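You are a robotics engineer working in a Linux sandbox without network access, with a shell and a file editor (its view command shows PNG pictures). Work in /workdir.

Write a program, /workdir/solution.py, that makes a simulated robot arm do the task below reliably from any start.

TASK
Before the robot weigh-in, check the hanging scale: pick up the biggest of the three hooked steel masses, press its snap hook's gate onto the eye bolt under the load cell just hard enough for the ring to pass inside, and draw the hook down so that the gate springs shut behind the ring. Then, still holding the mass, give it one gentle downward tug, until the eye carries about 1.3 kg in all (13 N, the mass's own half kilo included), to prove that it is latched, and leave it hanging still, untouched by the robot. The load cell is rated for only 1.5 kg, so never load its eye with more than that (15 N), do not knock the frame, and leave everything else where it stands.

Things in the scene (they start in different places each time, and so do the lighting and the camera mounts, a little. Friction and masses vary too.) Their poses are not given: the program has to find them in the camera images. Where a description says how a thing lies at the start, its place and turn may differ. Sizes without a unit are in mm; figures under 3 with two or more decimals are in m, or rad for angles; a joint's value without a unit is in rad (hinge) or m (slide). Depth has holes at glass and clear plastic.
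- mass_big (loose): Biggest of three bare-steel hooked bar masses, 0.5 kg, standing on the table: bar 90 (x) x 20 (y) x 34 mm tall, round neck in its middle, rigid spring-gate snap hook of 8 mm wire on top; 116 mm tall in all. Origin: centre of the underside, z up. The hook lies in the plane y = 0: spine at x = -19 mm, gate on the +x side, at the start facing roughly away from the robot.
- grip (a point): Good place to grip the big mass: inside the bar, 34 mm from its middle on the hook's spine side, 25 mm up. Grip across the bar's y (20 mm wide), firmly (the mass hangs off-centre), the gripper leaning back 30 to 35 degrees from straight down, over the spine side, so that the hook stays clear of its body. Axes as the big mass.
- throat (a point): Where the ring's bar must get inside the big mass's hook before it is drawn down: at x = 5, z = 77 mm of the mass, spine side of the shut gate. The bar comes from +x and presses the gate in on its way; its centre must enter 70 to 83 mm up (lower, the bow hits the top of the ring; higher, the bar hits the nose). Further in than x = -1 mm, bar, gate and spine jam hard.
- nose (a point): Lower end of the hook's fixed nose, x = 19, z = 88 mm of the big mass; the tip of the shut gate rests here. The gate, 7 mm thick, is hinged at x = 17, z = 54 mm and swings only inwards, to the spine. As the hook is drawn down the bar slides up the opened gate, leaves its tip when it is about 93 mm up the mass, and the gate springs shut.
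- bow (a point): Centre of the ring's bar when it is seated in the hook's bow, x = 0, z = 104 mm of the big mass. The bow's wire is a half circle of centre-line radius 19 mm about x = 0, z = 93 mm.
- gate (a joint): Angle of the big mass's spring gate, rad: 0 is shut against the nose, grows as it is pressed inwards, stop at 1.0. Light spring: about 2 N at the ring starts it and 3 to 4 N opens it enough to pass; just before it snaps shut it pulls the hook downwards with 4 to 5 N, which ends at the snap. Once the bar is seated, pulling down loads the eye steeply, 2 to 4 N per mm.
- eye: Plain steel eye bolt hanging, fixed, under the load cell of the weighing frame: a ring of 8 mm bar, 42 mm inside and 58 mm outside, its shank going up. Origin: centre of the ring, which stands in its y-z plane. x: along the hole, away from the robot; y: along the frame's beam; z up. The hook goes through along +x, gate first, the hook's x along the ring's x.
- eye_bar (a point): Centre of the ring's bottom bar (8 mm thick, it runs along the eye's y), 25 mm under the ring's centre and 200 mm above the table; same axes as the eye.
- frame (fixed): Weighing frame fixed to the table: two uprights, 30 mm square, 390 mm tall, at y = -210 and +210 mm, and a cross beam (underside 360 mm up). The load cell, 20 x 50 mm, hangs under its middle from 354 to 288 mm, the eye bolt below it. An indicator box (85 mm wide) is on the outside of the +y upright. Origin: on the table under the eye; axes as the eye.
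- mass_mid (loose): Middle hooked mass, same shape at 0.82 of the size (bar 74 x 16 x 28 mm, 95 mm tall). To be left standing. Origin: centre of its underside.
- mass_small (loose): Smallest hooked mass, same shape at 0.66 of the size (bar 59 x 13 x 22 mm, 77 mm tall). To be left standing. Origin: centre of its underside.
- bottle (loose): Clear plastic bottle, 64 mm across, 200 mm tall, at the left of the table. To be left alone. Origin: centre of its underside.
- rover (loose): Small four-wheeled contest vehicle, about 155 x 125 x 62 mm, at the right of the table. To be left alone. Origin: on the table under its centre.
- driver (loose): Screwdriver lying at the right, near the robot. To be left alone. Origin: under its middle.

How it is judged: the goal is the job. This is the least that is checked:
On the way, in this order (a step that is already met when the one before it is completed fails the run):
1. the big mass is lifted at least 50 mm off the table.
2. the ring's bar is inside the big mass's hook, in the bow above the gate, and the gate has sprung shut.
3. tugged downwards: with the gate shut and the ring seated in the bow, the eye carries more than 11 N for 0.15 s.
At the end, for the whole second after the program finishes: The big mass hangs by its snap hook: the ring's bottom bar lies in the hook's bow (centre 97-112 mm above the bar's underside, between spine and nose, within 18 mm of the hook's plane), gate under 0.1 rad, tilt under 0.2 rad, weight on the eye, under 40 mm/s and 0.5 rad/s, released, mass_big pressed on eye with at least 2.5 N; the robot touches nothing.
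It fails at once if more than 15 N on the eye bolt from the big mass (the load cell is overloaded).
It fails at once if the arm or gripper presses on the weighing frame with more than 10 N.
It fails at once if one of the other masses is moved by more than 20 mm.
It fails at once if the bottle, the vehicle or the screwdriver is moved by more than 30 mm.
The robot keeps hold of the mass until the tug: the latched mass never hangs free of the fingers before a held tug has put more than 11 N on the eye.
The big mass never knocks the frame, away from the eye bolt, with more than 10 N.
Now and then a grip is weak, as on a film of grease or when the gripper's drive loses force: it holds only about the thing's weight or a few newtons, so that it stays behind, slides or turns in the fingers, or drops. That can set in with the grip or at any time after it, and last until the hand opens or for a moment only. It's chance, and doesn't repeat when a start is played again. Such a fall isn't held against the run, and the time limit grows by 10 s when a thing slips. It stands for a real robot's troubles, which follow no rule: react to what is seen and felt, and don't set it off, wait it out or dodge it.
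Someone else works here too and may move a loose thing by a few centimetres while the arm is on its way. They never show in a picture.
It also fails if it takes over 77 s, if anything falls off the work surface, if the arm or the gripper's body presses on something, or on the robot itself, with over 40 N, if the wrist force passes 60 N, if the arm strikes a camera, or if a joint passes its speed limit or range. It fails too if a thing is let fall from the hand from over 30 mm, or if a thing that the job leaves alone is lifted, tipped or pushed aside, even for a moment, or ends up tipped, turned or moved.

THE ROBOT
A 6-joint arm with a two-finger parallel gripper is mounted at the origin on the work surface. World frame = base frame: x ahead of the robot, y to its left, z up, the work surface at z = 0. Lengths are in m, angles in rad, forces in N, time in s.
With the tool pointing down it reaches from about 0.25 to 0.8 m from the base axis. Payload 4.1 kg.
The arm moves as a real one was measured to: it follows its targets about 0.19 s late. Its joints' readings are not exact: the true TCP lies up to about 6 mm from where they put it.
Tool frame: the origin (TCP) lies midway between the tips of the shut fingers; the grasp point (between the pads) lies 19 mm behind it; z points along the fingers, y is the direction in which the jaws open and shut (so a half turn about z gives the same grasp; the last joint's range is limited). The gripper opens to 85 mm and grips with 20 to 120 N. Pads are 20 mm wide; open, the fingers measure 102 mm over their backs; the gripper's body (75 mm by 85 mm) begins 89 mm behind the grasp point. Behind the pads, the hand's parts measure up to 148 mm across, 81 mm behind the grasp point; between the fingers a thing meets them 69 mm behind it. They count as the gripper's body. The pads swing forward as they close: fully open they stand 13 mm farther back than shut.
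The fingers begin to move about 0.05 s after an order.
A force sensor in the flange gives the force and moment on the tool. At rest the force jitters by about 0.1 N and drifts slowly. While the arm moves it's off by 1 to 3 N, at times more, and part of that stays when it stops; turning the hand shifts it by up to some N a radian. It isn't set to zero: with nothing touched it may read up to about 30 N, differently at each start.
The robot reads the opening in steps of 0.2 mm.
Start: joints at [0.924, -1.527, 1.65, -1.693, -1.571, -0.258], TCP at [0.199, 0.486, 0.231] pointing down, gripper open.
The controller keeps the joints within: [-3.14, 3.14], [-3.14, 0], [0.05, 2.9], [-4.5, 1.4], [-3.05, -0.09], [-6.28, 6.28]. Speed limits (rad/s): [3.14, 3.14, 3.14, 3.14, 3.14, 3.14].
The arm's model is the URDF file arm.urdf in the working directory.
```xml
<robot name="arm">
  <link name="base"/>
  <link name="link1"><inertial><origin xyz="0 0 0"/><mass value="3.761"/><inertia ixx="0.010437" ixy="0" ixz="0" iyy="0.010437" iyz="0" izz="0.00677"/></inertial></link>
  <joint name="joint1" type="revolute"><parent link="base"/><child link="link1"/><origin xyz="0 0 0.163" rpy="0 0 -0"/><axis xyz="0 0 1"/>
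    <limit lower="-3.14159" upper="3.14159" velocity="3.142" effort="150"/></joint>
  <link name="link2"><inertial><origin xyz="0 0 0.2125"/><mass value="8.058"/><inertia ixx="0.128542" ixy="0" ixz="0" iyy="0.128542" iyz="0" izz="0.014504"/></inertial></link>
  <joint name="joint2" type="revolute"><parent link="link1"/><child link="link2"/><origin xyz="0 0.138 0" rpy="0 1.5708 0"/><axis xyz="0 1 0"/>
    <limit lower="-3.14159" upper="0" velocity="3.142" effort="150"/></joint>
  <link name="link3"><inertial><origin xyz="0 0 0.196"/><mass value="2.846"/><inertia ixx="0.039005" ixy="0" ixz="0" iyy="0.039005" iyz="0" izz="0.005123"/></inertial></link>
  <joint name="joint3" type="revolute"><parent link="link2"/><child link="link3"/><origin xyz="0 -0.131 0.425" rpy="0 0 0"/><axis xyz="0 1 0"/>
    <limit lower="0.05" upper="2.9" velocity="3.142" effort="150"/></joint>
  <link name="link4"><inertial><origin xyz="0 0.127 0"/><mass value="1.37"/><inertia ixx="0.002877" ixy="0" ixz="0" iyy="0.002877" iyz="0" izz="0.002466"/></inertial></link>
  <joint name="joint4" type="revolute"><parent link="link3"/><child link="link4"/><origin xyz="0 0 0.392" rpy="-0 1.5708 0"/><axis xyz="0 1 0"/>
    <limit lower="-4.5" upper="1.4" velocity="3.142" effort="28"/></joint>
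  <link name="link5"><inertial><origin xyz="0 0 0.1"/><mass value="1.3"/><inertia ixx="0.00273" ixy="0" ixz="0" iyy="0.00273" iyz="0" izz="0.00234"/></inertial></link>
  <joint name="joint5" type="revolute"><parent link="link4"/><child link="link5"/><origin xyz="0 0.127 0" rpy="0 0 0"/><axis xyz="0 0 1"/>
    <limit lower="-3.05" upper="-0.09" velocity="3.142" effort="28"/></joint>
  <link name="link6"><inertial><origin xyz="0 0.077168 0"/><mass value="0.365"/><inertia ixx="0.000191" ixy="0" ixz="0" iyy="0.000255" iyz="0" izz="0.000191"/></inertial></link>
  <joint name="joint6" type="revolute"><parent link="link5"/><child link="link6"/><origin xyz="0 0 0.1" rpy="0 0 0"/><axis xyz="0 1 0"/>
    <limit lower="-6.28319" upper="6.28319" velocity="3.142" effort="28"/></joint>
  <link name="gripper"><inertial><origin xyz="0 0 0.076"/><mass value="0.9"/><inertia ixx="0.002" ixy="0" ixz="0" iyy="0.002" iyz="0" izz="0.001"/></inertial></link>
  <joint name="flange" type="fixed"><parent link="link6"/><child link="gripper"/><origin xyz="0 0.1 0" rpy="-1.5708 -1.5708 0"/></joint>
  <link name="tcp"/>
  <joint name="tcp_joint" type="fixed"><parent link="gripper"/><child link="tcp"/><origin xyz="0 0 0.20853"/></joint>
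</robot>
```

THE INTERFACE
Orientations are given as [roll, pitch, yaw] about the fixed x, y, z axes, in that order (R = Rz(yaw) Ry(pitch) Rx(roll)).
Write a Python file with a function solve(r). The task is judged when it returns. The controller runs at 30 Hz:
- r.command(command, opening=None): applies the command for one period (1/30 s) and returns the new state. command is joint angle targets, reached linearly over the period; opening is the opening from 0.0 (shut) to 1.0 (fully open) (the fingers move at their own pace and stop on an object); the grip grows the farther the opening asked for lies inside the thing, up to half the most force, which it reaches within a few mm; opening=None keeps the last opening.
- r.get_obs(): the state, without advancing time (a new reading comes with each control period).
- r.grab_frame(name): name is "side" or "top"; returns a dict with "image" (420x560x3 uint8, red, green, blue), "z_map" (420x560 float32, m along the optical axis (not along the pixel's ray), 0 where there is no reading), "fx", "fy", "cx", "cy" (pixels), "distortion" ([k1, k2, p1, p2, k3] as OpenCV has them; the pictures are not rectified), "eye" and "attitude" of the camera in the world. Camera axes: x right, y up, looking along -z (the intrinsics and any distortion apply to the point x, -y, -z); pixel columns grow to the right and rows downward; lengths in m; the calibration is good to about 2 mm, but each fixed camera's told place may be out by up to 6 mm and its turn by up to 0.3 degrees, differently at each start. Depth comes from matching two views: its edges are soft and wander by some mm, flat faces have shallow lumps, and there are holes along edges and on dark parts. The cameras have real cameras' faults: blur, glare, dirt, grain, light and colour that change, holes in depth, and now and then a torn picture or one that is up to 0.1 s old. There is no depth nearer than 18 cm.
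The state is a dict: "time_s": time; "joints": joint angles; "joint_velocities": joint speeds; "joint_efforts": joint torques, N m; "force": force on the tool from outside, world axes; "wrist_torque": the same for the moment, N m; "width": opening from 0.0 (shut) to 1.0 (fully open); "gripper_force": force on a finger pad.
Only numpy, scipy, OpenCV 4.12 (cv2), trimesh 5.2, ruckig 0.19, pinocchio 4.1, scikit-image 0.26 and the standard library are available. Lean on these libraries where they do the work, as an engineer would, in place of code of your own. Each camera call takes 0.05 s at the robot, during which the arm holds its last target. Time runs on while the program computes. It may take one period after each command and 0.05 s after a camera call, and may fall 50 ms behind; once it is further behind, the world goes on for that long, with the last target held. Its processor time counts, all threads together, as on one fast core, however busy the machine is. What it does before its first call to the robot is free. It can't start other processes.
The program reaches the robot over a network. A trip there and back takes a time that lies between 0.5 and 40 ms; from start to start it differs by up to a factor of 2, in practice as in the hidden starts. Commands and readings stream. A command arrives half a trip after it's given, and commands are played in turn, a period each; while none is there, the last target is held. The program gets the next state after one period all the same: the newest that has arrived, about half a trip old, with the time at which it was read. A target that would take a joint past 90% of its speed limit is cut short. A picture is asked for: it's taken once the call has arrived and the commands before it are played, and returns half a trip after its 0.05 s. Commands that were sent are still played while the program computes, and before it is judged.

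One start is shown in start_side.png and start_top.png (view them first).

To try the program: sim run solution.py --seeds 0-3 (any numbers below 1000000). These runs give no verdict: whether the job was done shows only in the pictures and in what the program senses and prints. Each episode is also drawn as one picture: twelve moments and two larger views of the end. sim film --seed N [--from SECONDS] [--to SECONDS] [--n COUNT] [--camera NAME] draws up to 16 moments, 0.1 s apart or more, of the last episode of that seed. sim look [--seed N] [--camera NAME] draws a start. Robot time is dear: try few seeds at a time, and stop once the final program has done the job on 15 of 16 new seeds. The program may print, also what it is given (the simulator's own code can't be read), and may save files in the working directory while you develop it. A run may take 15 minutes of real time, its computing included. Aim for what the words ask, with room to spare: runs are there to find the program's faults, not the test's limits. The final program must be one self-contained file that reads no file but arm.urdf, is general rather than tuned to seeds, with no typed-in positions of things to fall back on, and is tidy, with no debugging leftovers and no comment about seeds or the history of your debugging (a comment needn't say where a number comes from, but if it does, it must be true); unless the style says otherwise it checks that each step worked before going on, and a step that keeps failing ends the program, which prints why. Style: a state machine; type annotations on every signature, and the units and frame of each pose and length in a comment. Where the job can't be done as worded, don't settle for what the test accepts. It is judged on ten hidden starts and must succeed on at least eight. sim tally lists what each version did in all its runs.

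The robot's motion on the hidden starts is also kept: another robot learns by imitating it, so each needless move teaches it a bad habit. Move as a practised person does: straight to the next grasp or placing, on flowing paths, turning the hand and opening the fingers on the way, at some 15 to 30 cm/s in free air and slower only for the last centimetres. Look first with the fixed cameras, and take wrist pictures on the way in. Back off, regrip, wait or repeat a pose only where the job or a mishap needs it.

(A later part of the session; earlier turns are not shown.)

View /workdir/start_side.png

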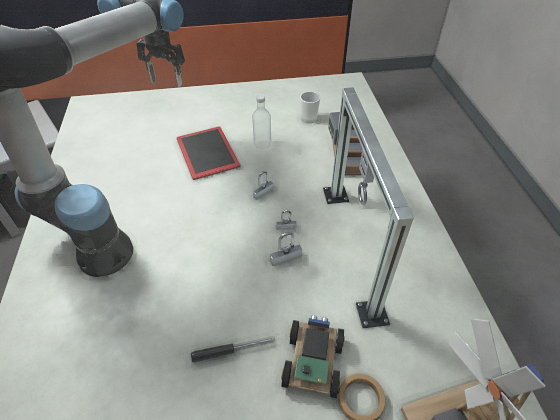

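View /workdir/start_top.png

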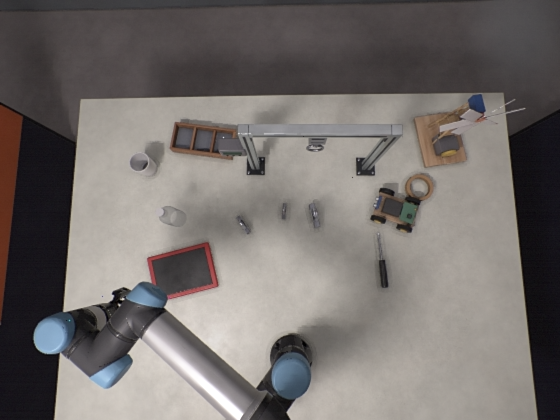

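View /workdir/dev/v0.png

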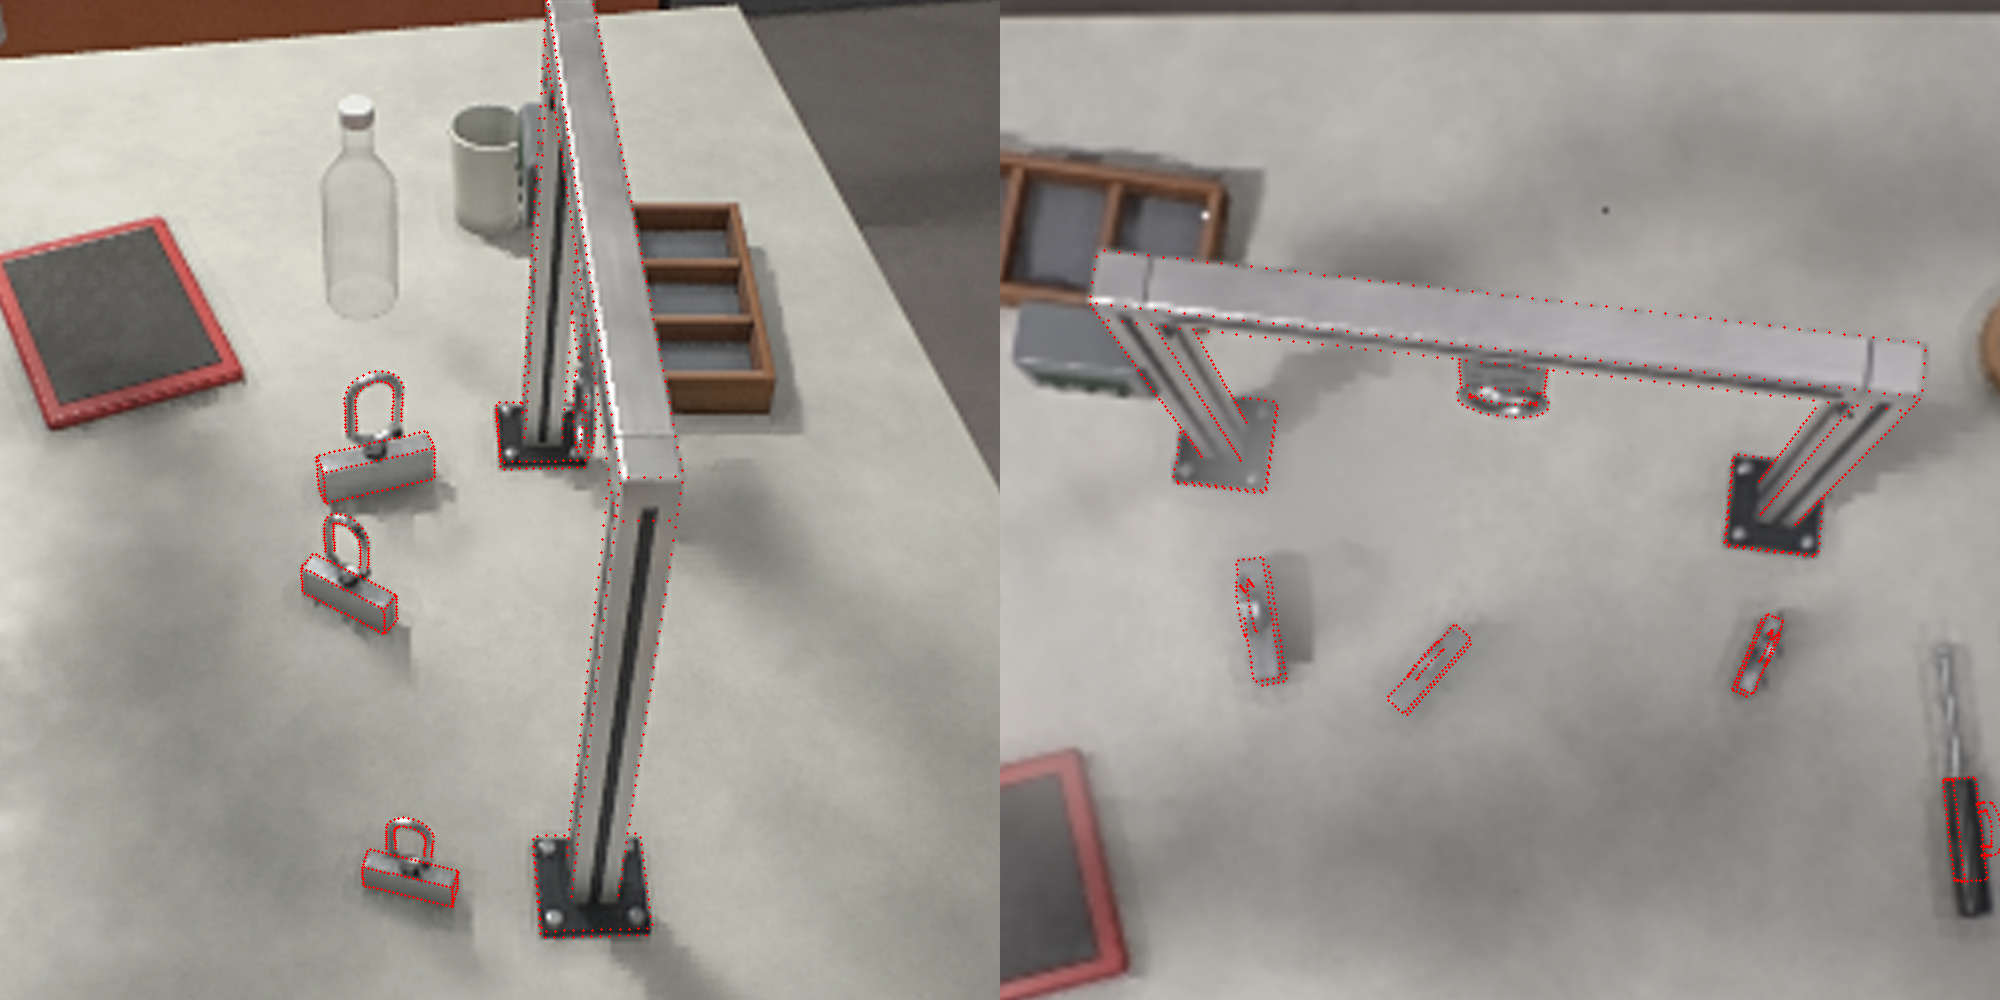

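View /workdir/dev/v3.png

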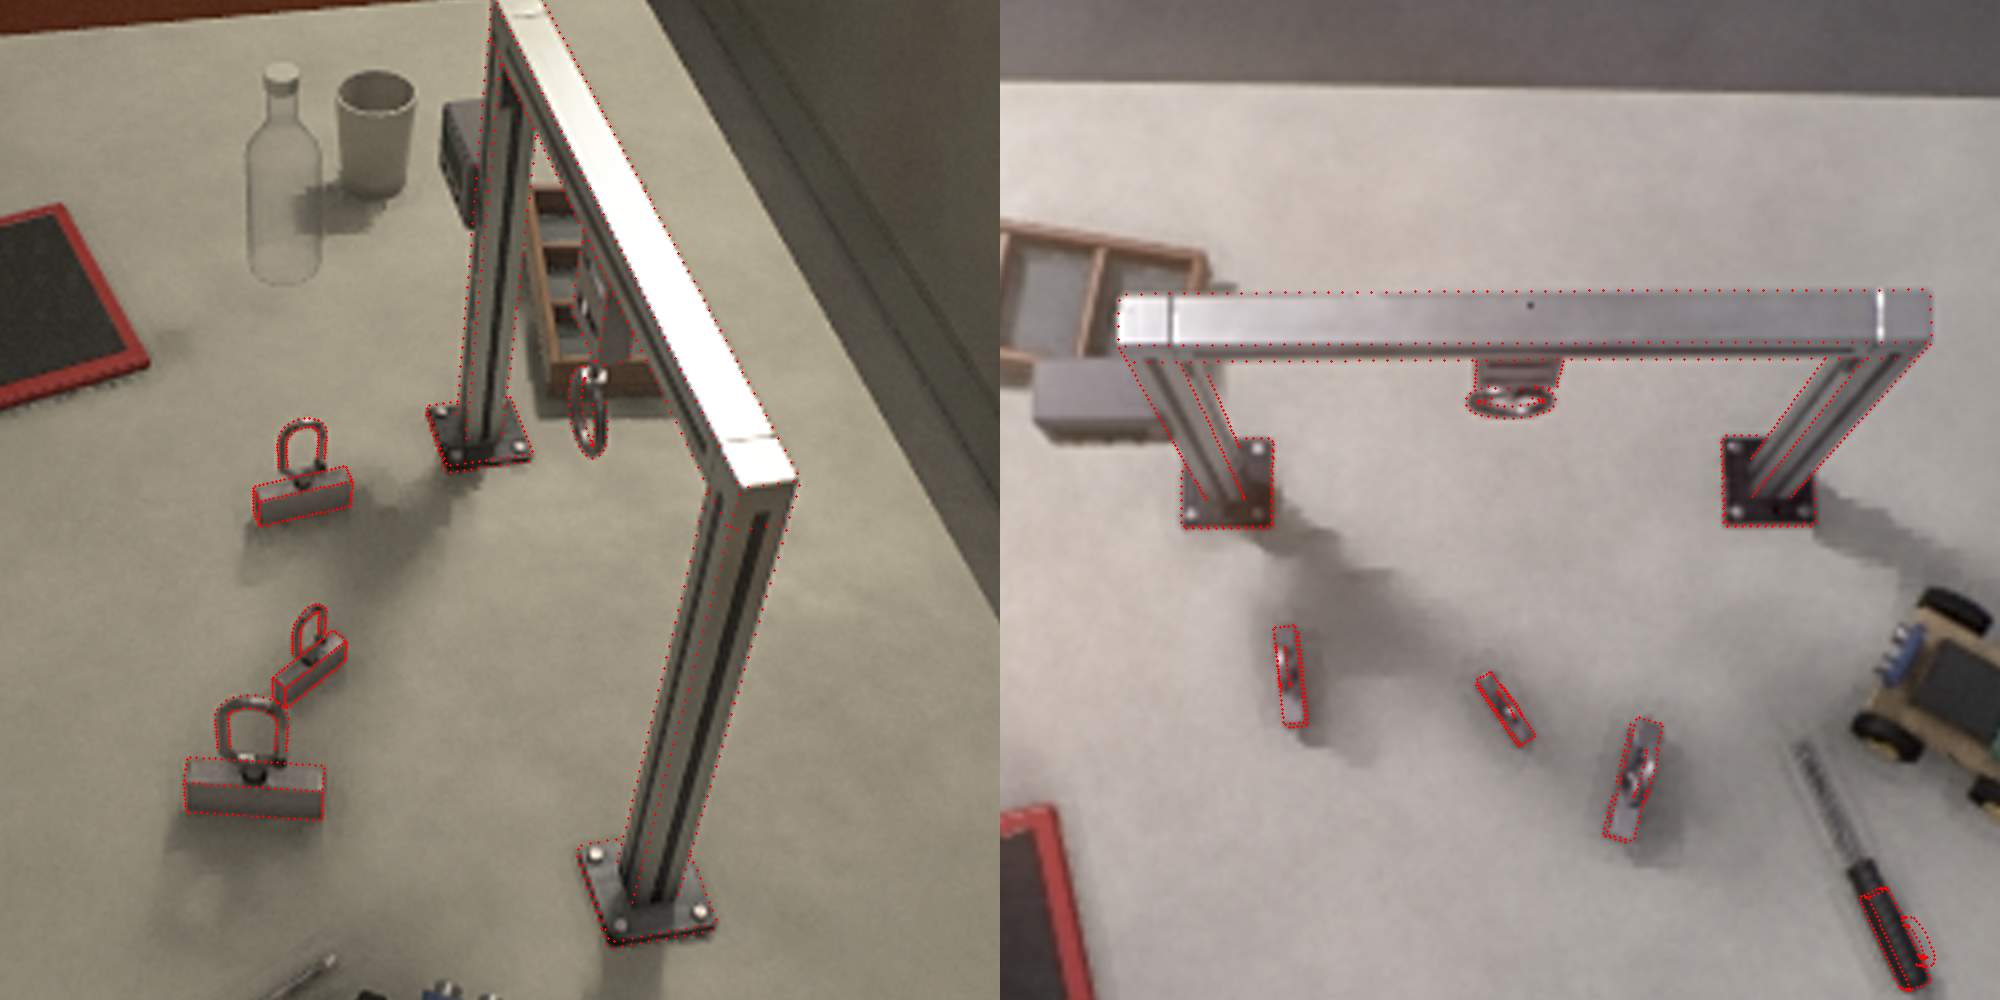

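```bash
cd /workdir; cat > dev/p_proto.py <<'E'
import pickle,time
np.set_printoptions(precision=4,suppress=True,linewidth=160)
model=pin.buildModelFromUrdf('arm.urdf'); data=model.createData(); tid=model.getFrameId('tcp')
def fk(q):
    pin.framesForwardKinematics(model,data,q); return data.oMf[tid].homogeneous.copy()
def ik(T,q):
    q=q.copy()
    for _ in range(10):
        e=difference(T,fk(q))
        if abs(e).max()<1e-7: break
        q+=np.linalg.solve(pin.computeFrameJacobian(model,data,q,tid,pin.LOCAL_WORLD_ALIGNED),e)
    return q
def solve(r):
    log=[];shots=[]
    S=dict(q=r.get_obs()['joints'].copy(),tag='',o=r.get_obs())
    def cmd(T,op=None):
        S['q']=ik(T,S['q']); S['T']=T; o=r.command(S['q'],op); S['o']=o
        log.append(dict(o,tag=S['tag'],cmd=S['q'].copy())); return o
    cams={}
    def look():
        vs=[]
        for n in('side','top'):
            f=r.grab_frame(n); cams.setdefault(n,None)
            if cams[n] is None: cams[n]=Camera(f)
            vs.append(View(cams[n],f)); shots.append(dict(f,name=n,tag=S['tag'],o=r.get_obs(),cam=cams[n].pose))
        return vs
    def go(pts,T1,dur,op=None):
        T0=S['T']; c=np.array([T0[:3,3],*pts,T1[:3,3]]); k=len(c)-1
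        sp=BSpline(np.r_[[0]*(k+1),[1]*(k+1)],c,k); d=difference(T1,T0)[3:]
        n=int(dur*30)
        for i in range(1,n+1):
            t=i/n; s=t**3*(10-15*t+6*t*t); T=moved(T0,sp(s)-T0[:3,3],d*min(1,s/0.9)); cmd(T,op)
    def hold(t,op=None):
        for i in range(int(t*30)): cmd(S['T'],op)
    def F(n=5): return np.mean([l['force'] for l in log[-n:]],0)
    S['T']=fk(S['q']); ex={}
    try:
        vs=look(); Fr=find_frame(*vs)
        big=max([fit_resting(vs,MASSES[0],b.pose) for b in mass_blobs(vs[1])],key=lambda b:b.match)
        fit(vs,[Fr,big],True)
        ex.update(frame=Fr.pose,big=big.pose)
        lean=np.radians(33)
        G=pose((-0.034,0,0.026),(0,-lean,0))@pose(rpy=(np.pi,0,0))@pose((0,0,0.019))
        Gs=[G,G@pose(rpy=(0,0,np.pi))]
        G=min(Gs,key=lambda g:np.linalg.norm(difference(big.pose@g,S['T'])[3:]))
        print([np.linalg.norm(difference(big.pose@g,S['T'])[3:]) for g in Gs], S['T'])
        T=big.pose@G; ex['G']=G
        hold(.3)
        S['tag']='app'; P=T@pose((0,0,-0.07))
        go([(T@pose((0,0,-0.2)))[:3,3]],P,2.6,0.6); hold(.4)
        vs=look(); b2=fit_resting(vs,MASSES[0],big.pose); print('again',difference(b2.pose,big.pose),b2.match,b2.samples)
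        T=b2.pose@G
        S['tag']='in'; go([],T,1.0); hold(.4); look()
        S['tag']='close'; hold(1.0,0.0); look(); print('width',S['o']['width']*85,S['o']['gripper_force'],S['q'])
        M=Fr.pose@pose((-0.045,0,0.2-0.0765))
        S['tag']='carry'; T1=M@G
        go([T[:3,3]+[0,0,.13],T[:3,3]+[0,0,.13]],T1,2.0); S['tag']='stage'; hold(1.0)
        vs=look(); tcp=fk(S['o']['joints']); M0=tcp@np.linalg.inv(G)
        g=search(vs,MASSES[0],M0,level_moves(.015,.0015,0,1))
        b=Body(MASSES[0],g,np.array([.01,.01,.003,.01,.05,.02])); fit(vs,[b])
        print('inhand',difference(b.pose,M0),b.match,b.samples); ex['held']=b.pose
        G2=np.linalg.inv(b.pose)@tcp; ex['G2']=G2
        S['tag']='align'; go([],moved(T1,M0[:3,3]+[0,0,0]+M0[:3,2]*.08-b.pose[:3,3]-b.pose[:3,2]*.08+Fr.pose[:3,0]*.01),0.7); hold(1.0)
        f0=F(10); S['tag']='press'; x=0.035
        while x>0.004 and np.linalg.norm(F(2)-f0)<8:
            cmd(moved(S['T'],Fr.pose[:3,0]*0.010/30)); x-=0.010/30
        S['tag']='pressed'; hold(1.0); look(); print('pressed',x,F()-f0)
        S['tag']='draw'; z=0.0765
        while z<0.108 and (F(2)-f0)[2]<6 and np.linalg.norm(F(2)-f0)<9:
            v=0.01 if z<.096 else .003
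            cmd(moved(S['T'],-UP*v/30+Fr.pose[:3,0]*(0.003/30 if .096<z<.1 else 0))); z+=v/30
        S['tag']='seated'; hold(1.0); look(); print('seated',z,F()-f0)
        S['tag']='tug'
        for i in range(60):
            e=12-(F(2)-f0)[2]; cmd(moved(S['T'],-UP*np.clip(e*.0004,-.003,.003)/30))
        hold(.5); print(F()-f0); S['tag']='ease'
        for i in range(45):
            e=5-(F(2)-f0)[2]; cmd(moved(S['T'],-UP*np.clip(e*.0005,-.003,.003)/30))
        S['tag']='open'; hold(1.0,.6); look()
        S['tag']='away'; go([],S['T']@pose((0,0,-.08)),1.0); hold(1.0); look()
    finally:
        pickle.dump(dict(log=log,shots=shots,ex=ex),open('/workdir/data/run_%d.pkl'%int(time.time()*1000),'wb'))
E
cat dev/p_head.py dev/p_vis.py dev/p_proto.py > dev/proto.py; sim run dev/proto.py --seeds 0-1
```

```text
seed 0: ran (29.76 s, 0.15 s of it while the program computed)
  peaks (forces smoothed over 0.04 s; joint_speed as a share of its limit): {'wrist_N': 8.89, 'joint_speed': 0.37}
  printed:
    [np.float64(1.1523670822373129), np.float64(2.1745012593176414)] [[ 0.3791  0.9254 -0.0001  0.199 ]
     [ 0.9254 -0.3791 -0.0001  0.4858]
     [-0.0001 -0.     -1.      0.2311]
     [ 0.      0.      0.      1.    ]]
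    again [-0.0001  0.0001 -0.      0.      0.      0.0007] 0.5461556940203991 283
    width 16.963173302107727 60.596929746097885 [ 0.0181 -1.3594  2.5482 -3.3302 -1.4881 -0.1279]
    inhand [ 0.0004 -0.0007 -0.0011  0.0016  0.0091 -0.0045] 0.6076687753504065 252
    pressed 0.003999999999999967 [-3.6697  0.333  -2.2601]
    seated 0.1047666666666672 [1.4361 0.1948 7.9992]
    [ 1.9111  0.5188 12.0639]
seed 1: ran (29.61 s, 0.19 s of it while the program computed)
  peaks (forces smoothed over 0.04 s; joint_speed as a share of its limit): {'wrist_N': 9.42, 'joint_speed': 0.41}
  printed:
    [np.float64(1.377750032703299), np.float64(1.9317937878954654)] [[ 0.3791  0.9254 -0.0001  0.199 ]
     [ 0.9254 -0.3791 -0.0001  0.4858]
     [-0.0001 -0.     -1.      0.2311]
     [ 0.      0.      0.      1.    ]]
    again [-0.0001 -0.0003 -0.     -0.      0.      0.0205] 0.687912694150155 237
    width 16.717330210772833 61.470536682754755 [-0.2557 -1.4528  2.6871 -3.3729 -1.4686 -0.1585]
    inhand [ 0.0012  0.002  -0.0014 -0.0044  0.0157 -0.0041] 0.599177470744817 270
    pressed 0.003999999999999967 [-4.0749 -0.3324 -2.2313]
    seated 0.10426666666666719 [ 0.7036 -0.4142  7.7372]
    [ 0.9471  0.0721 12.0787]
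seed 0 drawn, picture: /workdir/pics/film_6_0.png
seed 1 drawn, picture: /workdir/pics/film_6_1.png
2 run
```

View /workdir/pics/film_6_0.png

```bash
cd /workdir; cat > dev/plot.py <<'E'
import sys,pickle,glob
exec(open('dev/p_head.py').read()+open('dev/p_vis.py').read()+open('dev/p_proto.py').read())
def panel(t,Y,title,tags,W=1900,H=260,lim=None):
    im=np.full((H,W,3),255,np.uint8); Y=np.atleast_2d(Y.T).T
    lo,hi=lim or (Y.min(),Y.max()); hi+=1e-9
    X=lambda v:((v-t[0])/(t[-1]-t[0])*(W-60)+55); y=lambda v:(H-15-(v-lo)/(hi-lo)*(H-30))
    st=10**np.floor(np.log10((hi-lo)/2)); st*=1 if (hi-lo)/st<12 else 2
    for v in np.arange(np.ceil(lo/st)*st,hi,st):
        cv2.line(im,(50,int(y(v))),(W,int(y(v))),(220,)*3); cv2.putText(im,'%.3g'%v,(2,int(y(v))+4),0,.4,(0,0,0))
    for s in range(int(t[0])+1,int(t[-1])+1):
        cv2.line(im,(int(X(s)),0),(int(X(s)),H),(235,)*3); cv2.putText(im,str(s),(int(X(s)),H-2),0,.4,(0,0,0))
    for i in range(1,len(t)):
        if tags[i]!=tags[i-1]: cv2.line(im,(int(X(t[i])),0),(int(X(t[i])),H),(150,)*3); cv2.putText(im,tags[i],(int(X(t[i])),26),0,.4,(0,0,0))
    for k in range(Y.shape[1]):
        cv2.polylines(im,[np.c_[X(t),y(Y[:,k])].astype(np.int32)],False,[(0,0,255),(0,160,0),(255,0,0),(0,150,200),(200,0,200),(0,0,0)][k],1,cv2.LINE_AA)
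    cv2.putText(im,title,(60,12),0,.5,(0,0,0)); return im
if __name__=='__main__':
  for n,fn in enumerate(sorted(glob.glob('data/run*'))[-2:]):
    D=pickle.load(open(fn,'rb')); L=D['log']; A=lambda k:np.array([l[k] for l in L]); t=A('time_s'); tags=A('tag')
    i0=np.where(tags=='press')[0][0]; Fi=np.linalg.inv(D['ex']['frame']); G2=np.linalg.inv(D['ex']['G2'])
    bar=lambda q:transform(np.linalg.inv(Fi@fk(q)@G2),EYE_BAR)*1e3
    B=np.array([bar(q) for q in A('joints')]); C=np.array([bar(q) for q in A('cmd')])
    ef=[]
    for l in L:
        q=l['joints']; J=pin.computeFrameJacobian(model,data,q,tid,pin.LOCAL_WORLD_ALIGNED)
        ef.append(np.linalg.solve(J.T,pin.computeGeneralizedGravity(model,data,q)-l['joint_efforts']))
    ef=np.array(ef)
    z=lambda a:a-a[i0-8:i0].mean(0)
    cv2.imwrite(f'dev/v{n}.png',np.vstack([panel(t,z(A('force')),'F',tags,H=400),panel(t,z(A('wrist_torque')),'T',tags),panel(t,z(ef[:,:3]),'Feff',tags,H=400,lim=(-12,15)),panel(t,np.c_[B,C]-[0,0,76,0,0,76],'bar',tags,lim=(-5,45)),panel(t,np.c_[A('width')*85,A('gripper_force')],'grip',tags,H=160)]))
E
python3 dev/plot.py
```

View /workdir/dev/v0.png

View /workdir/dev/v1.png

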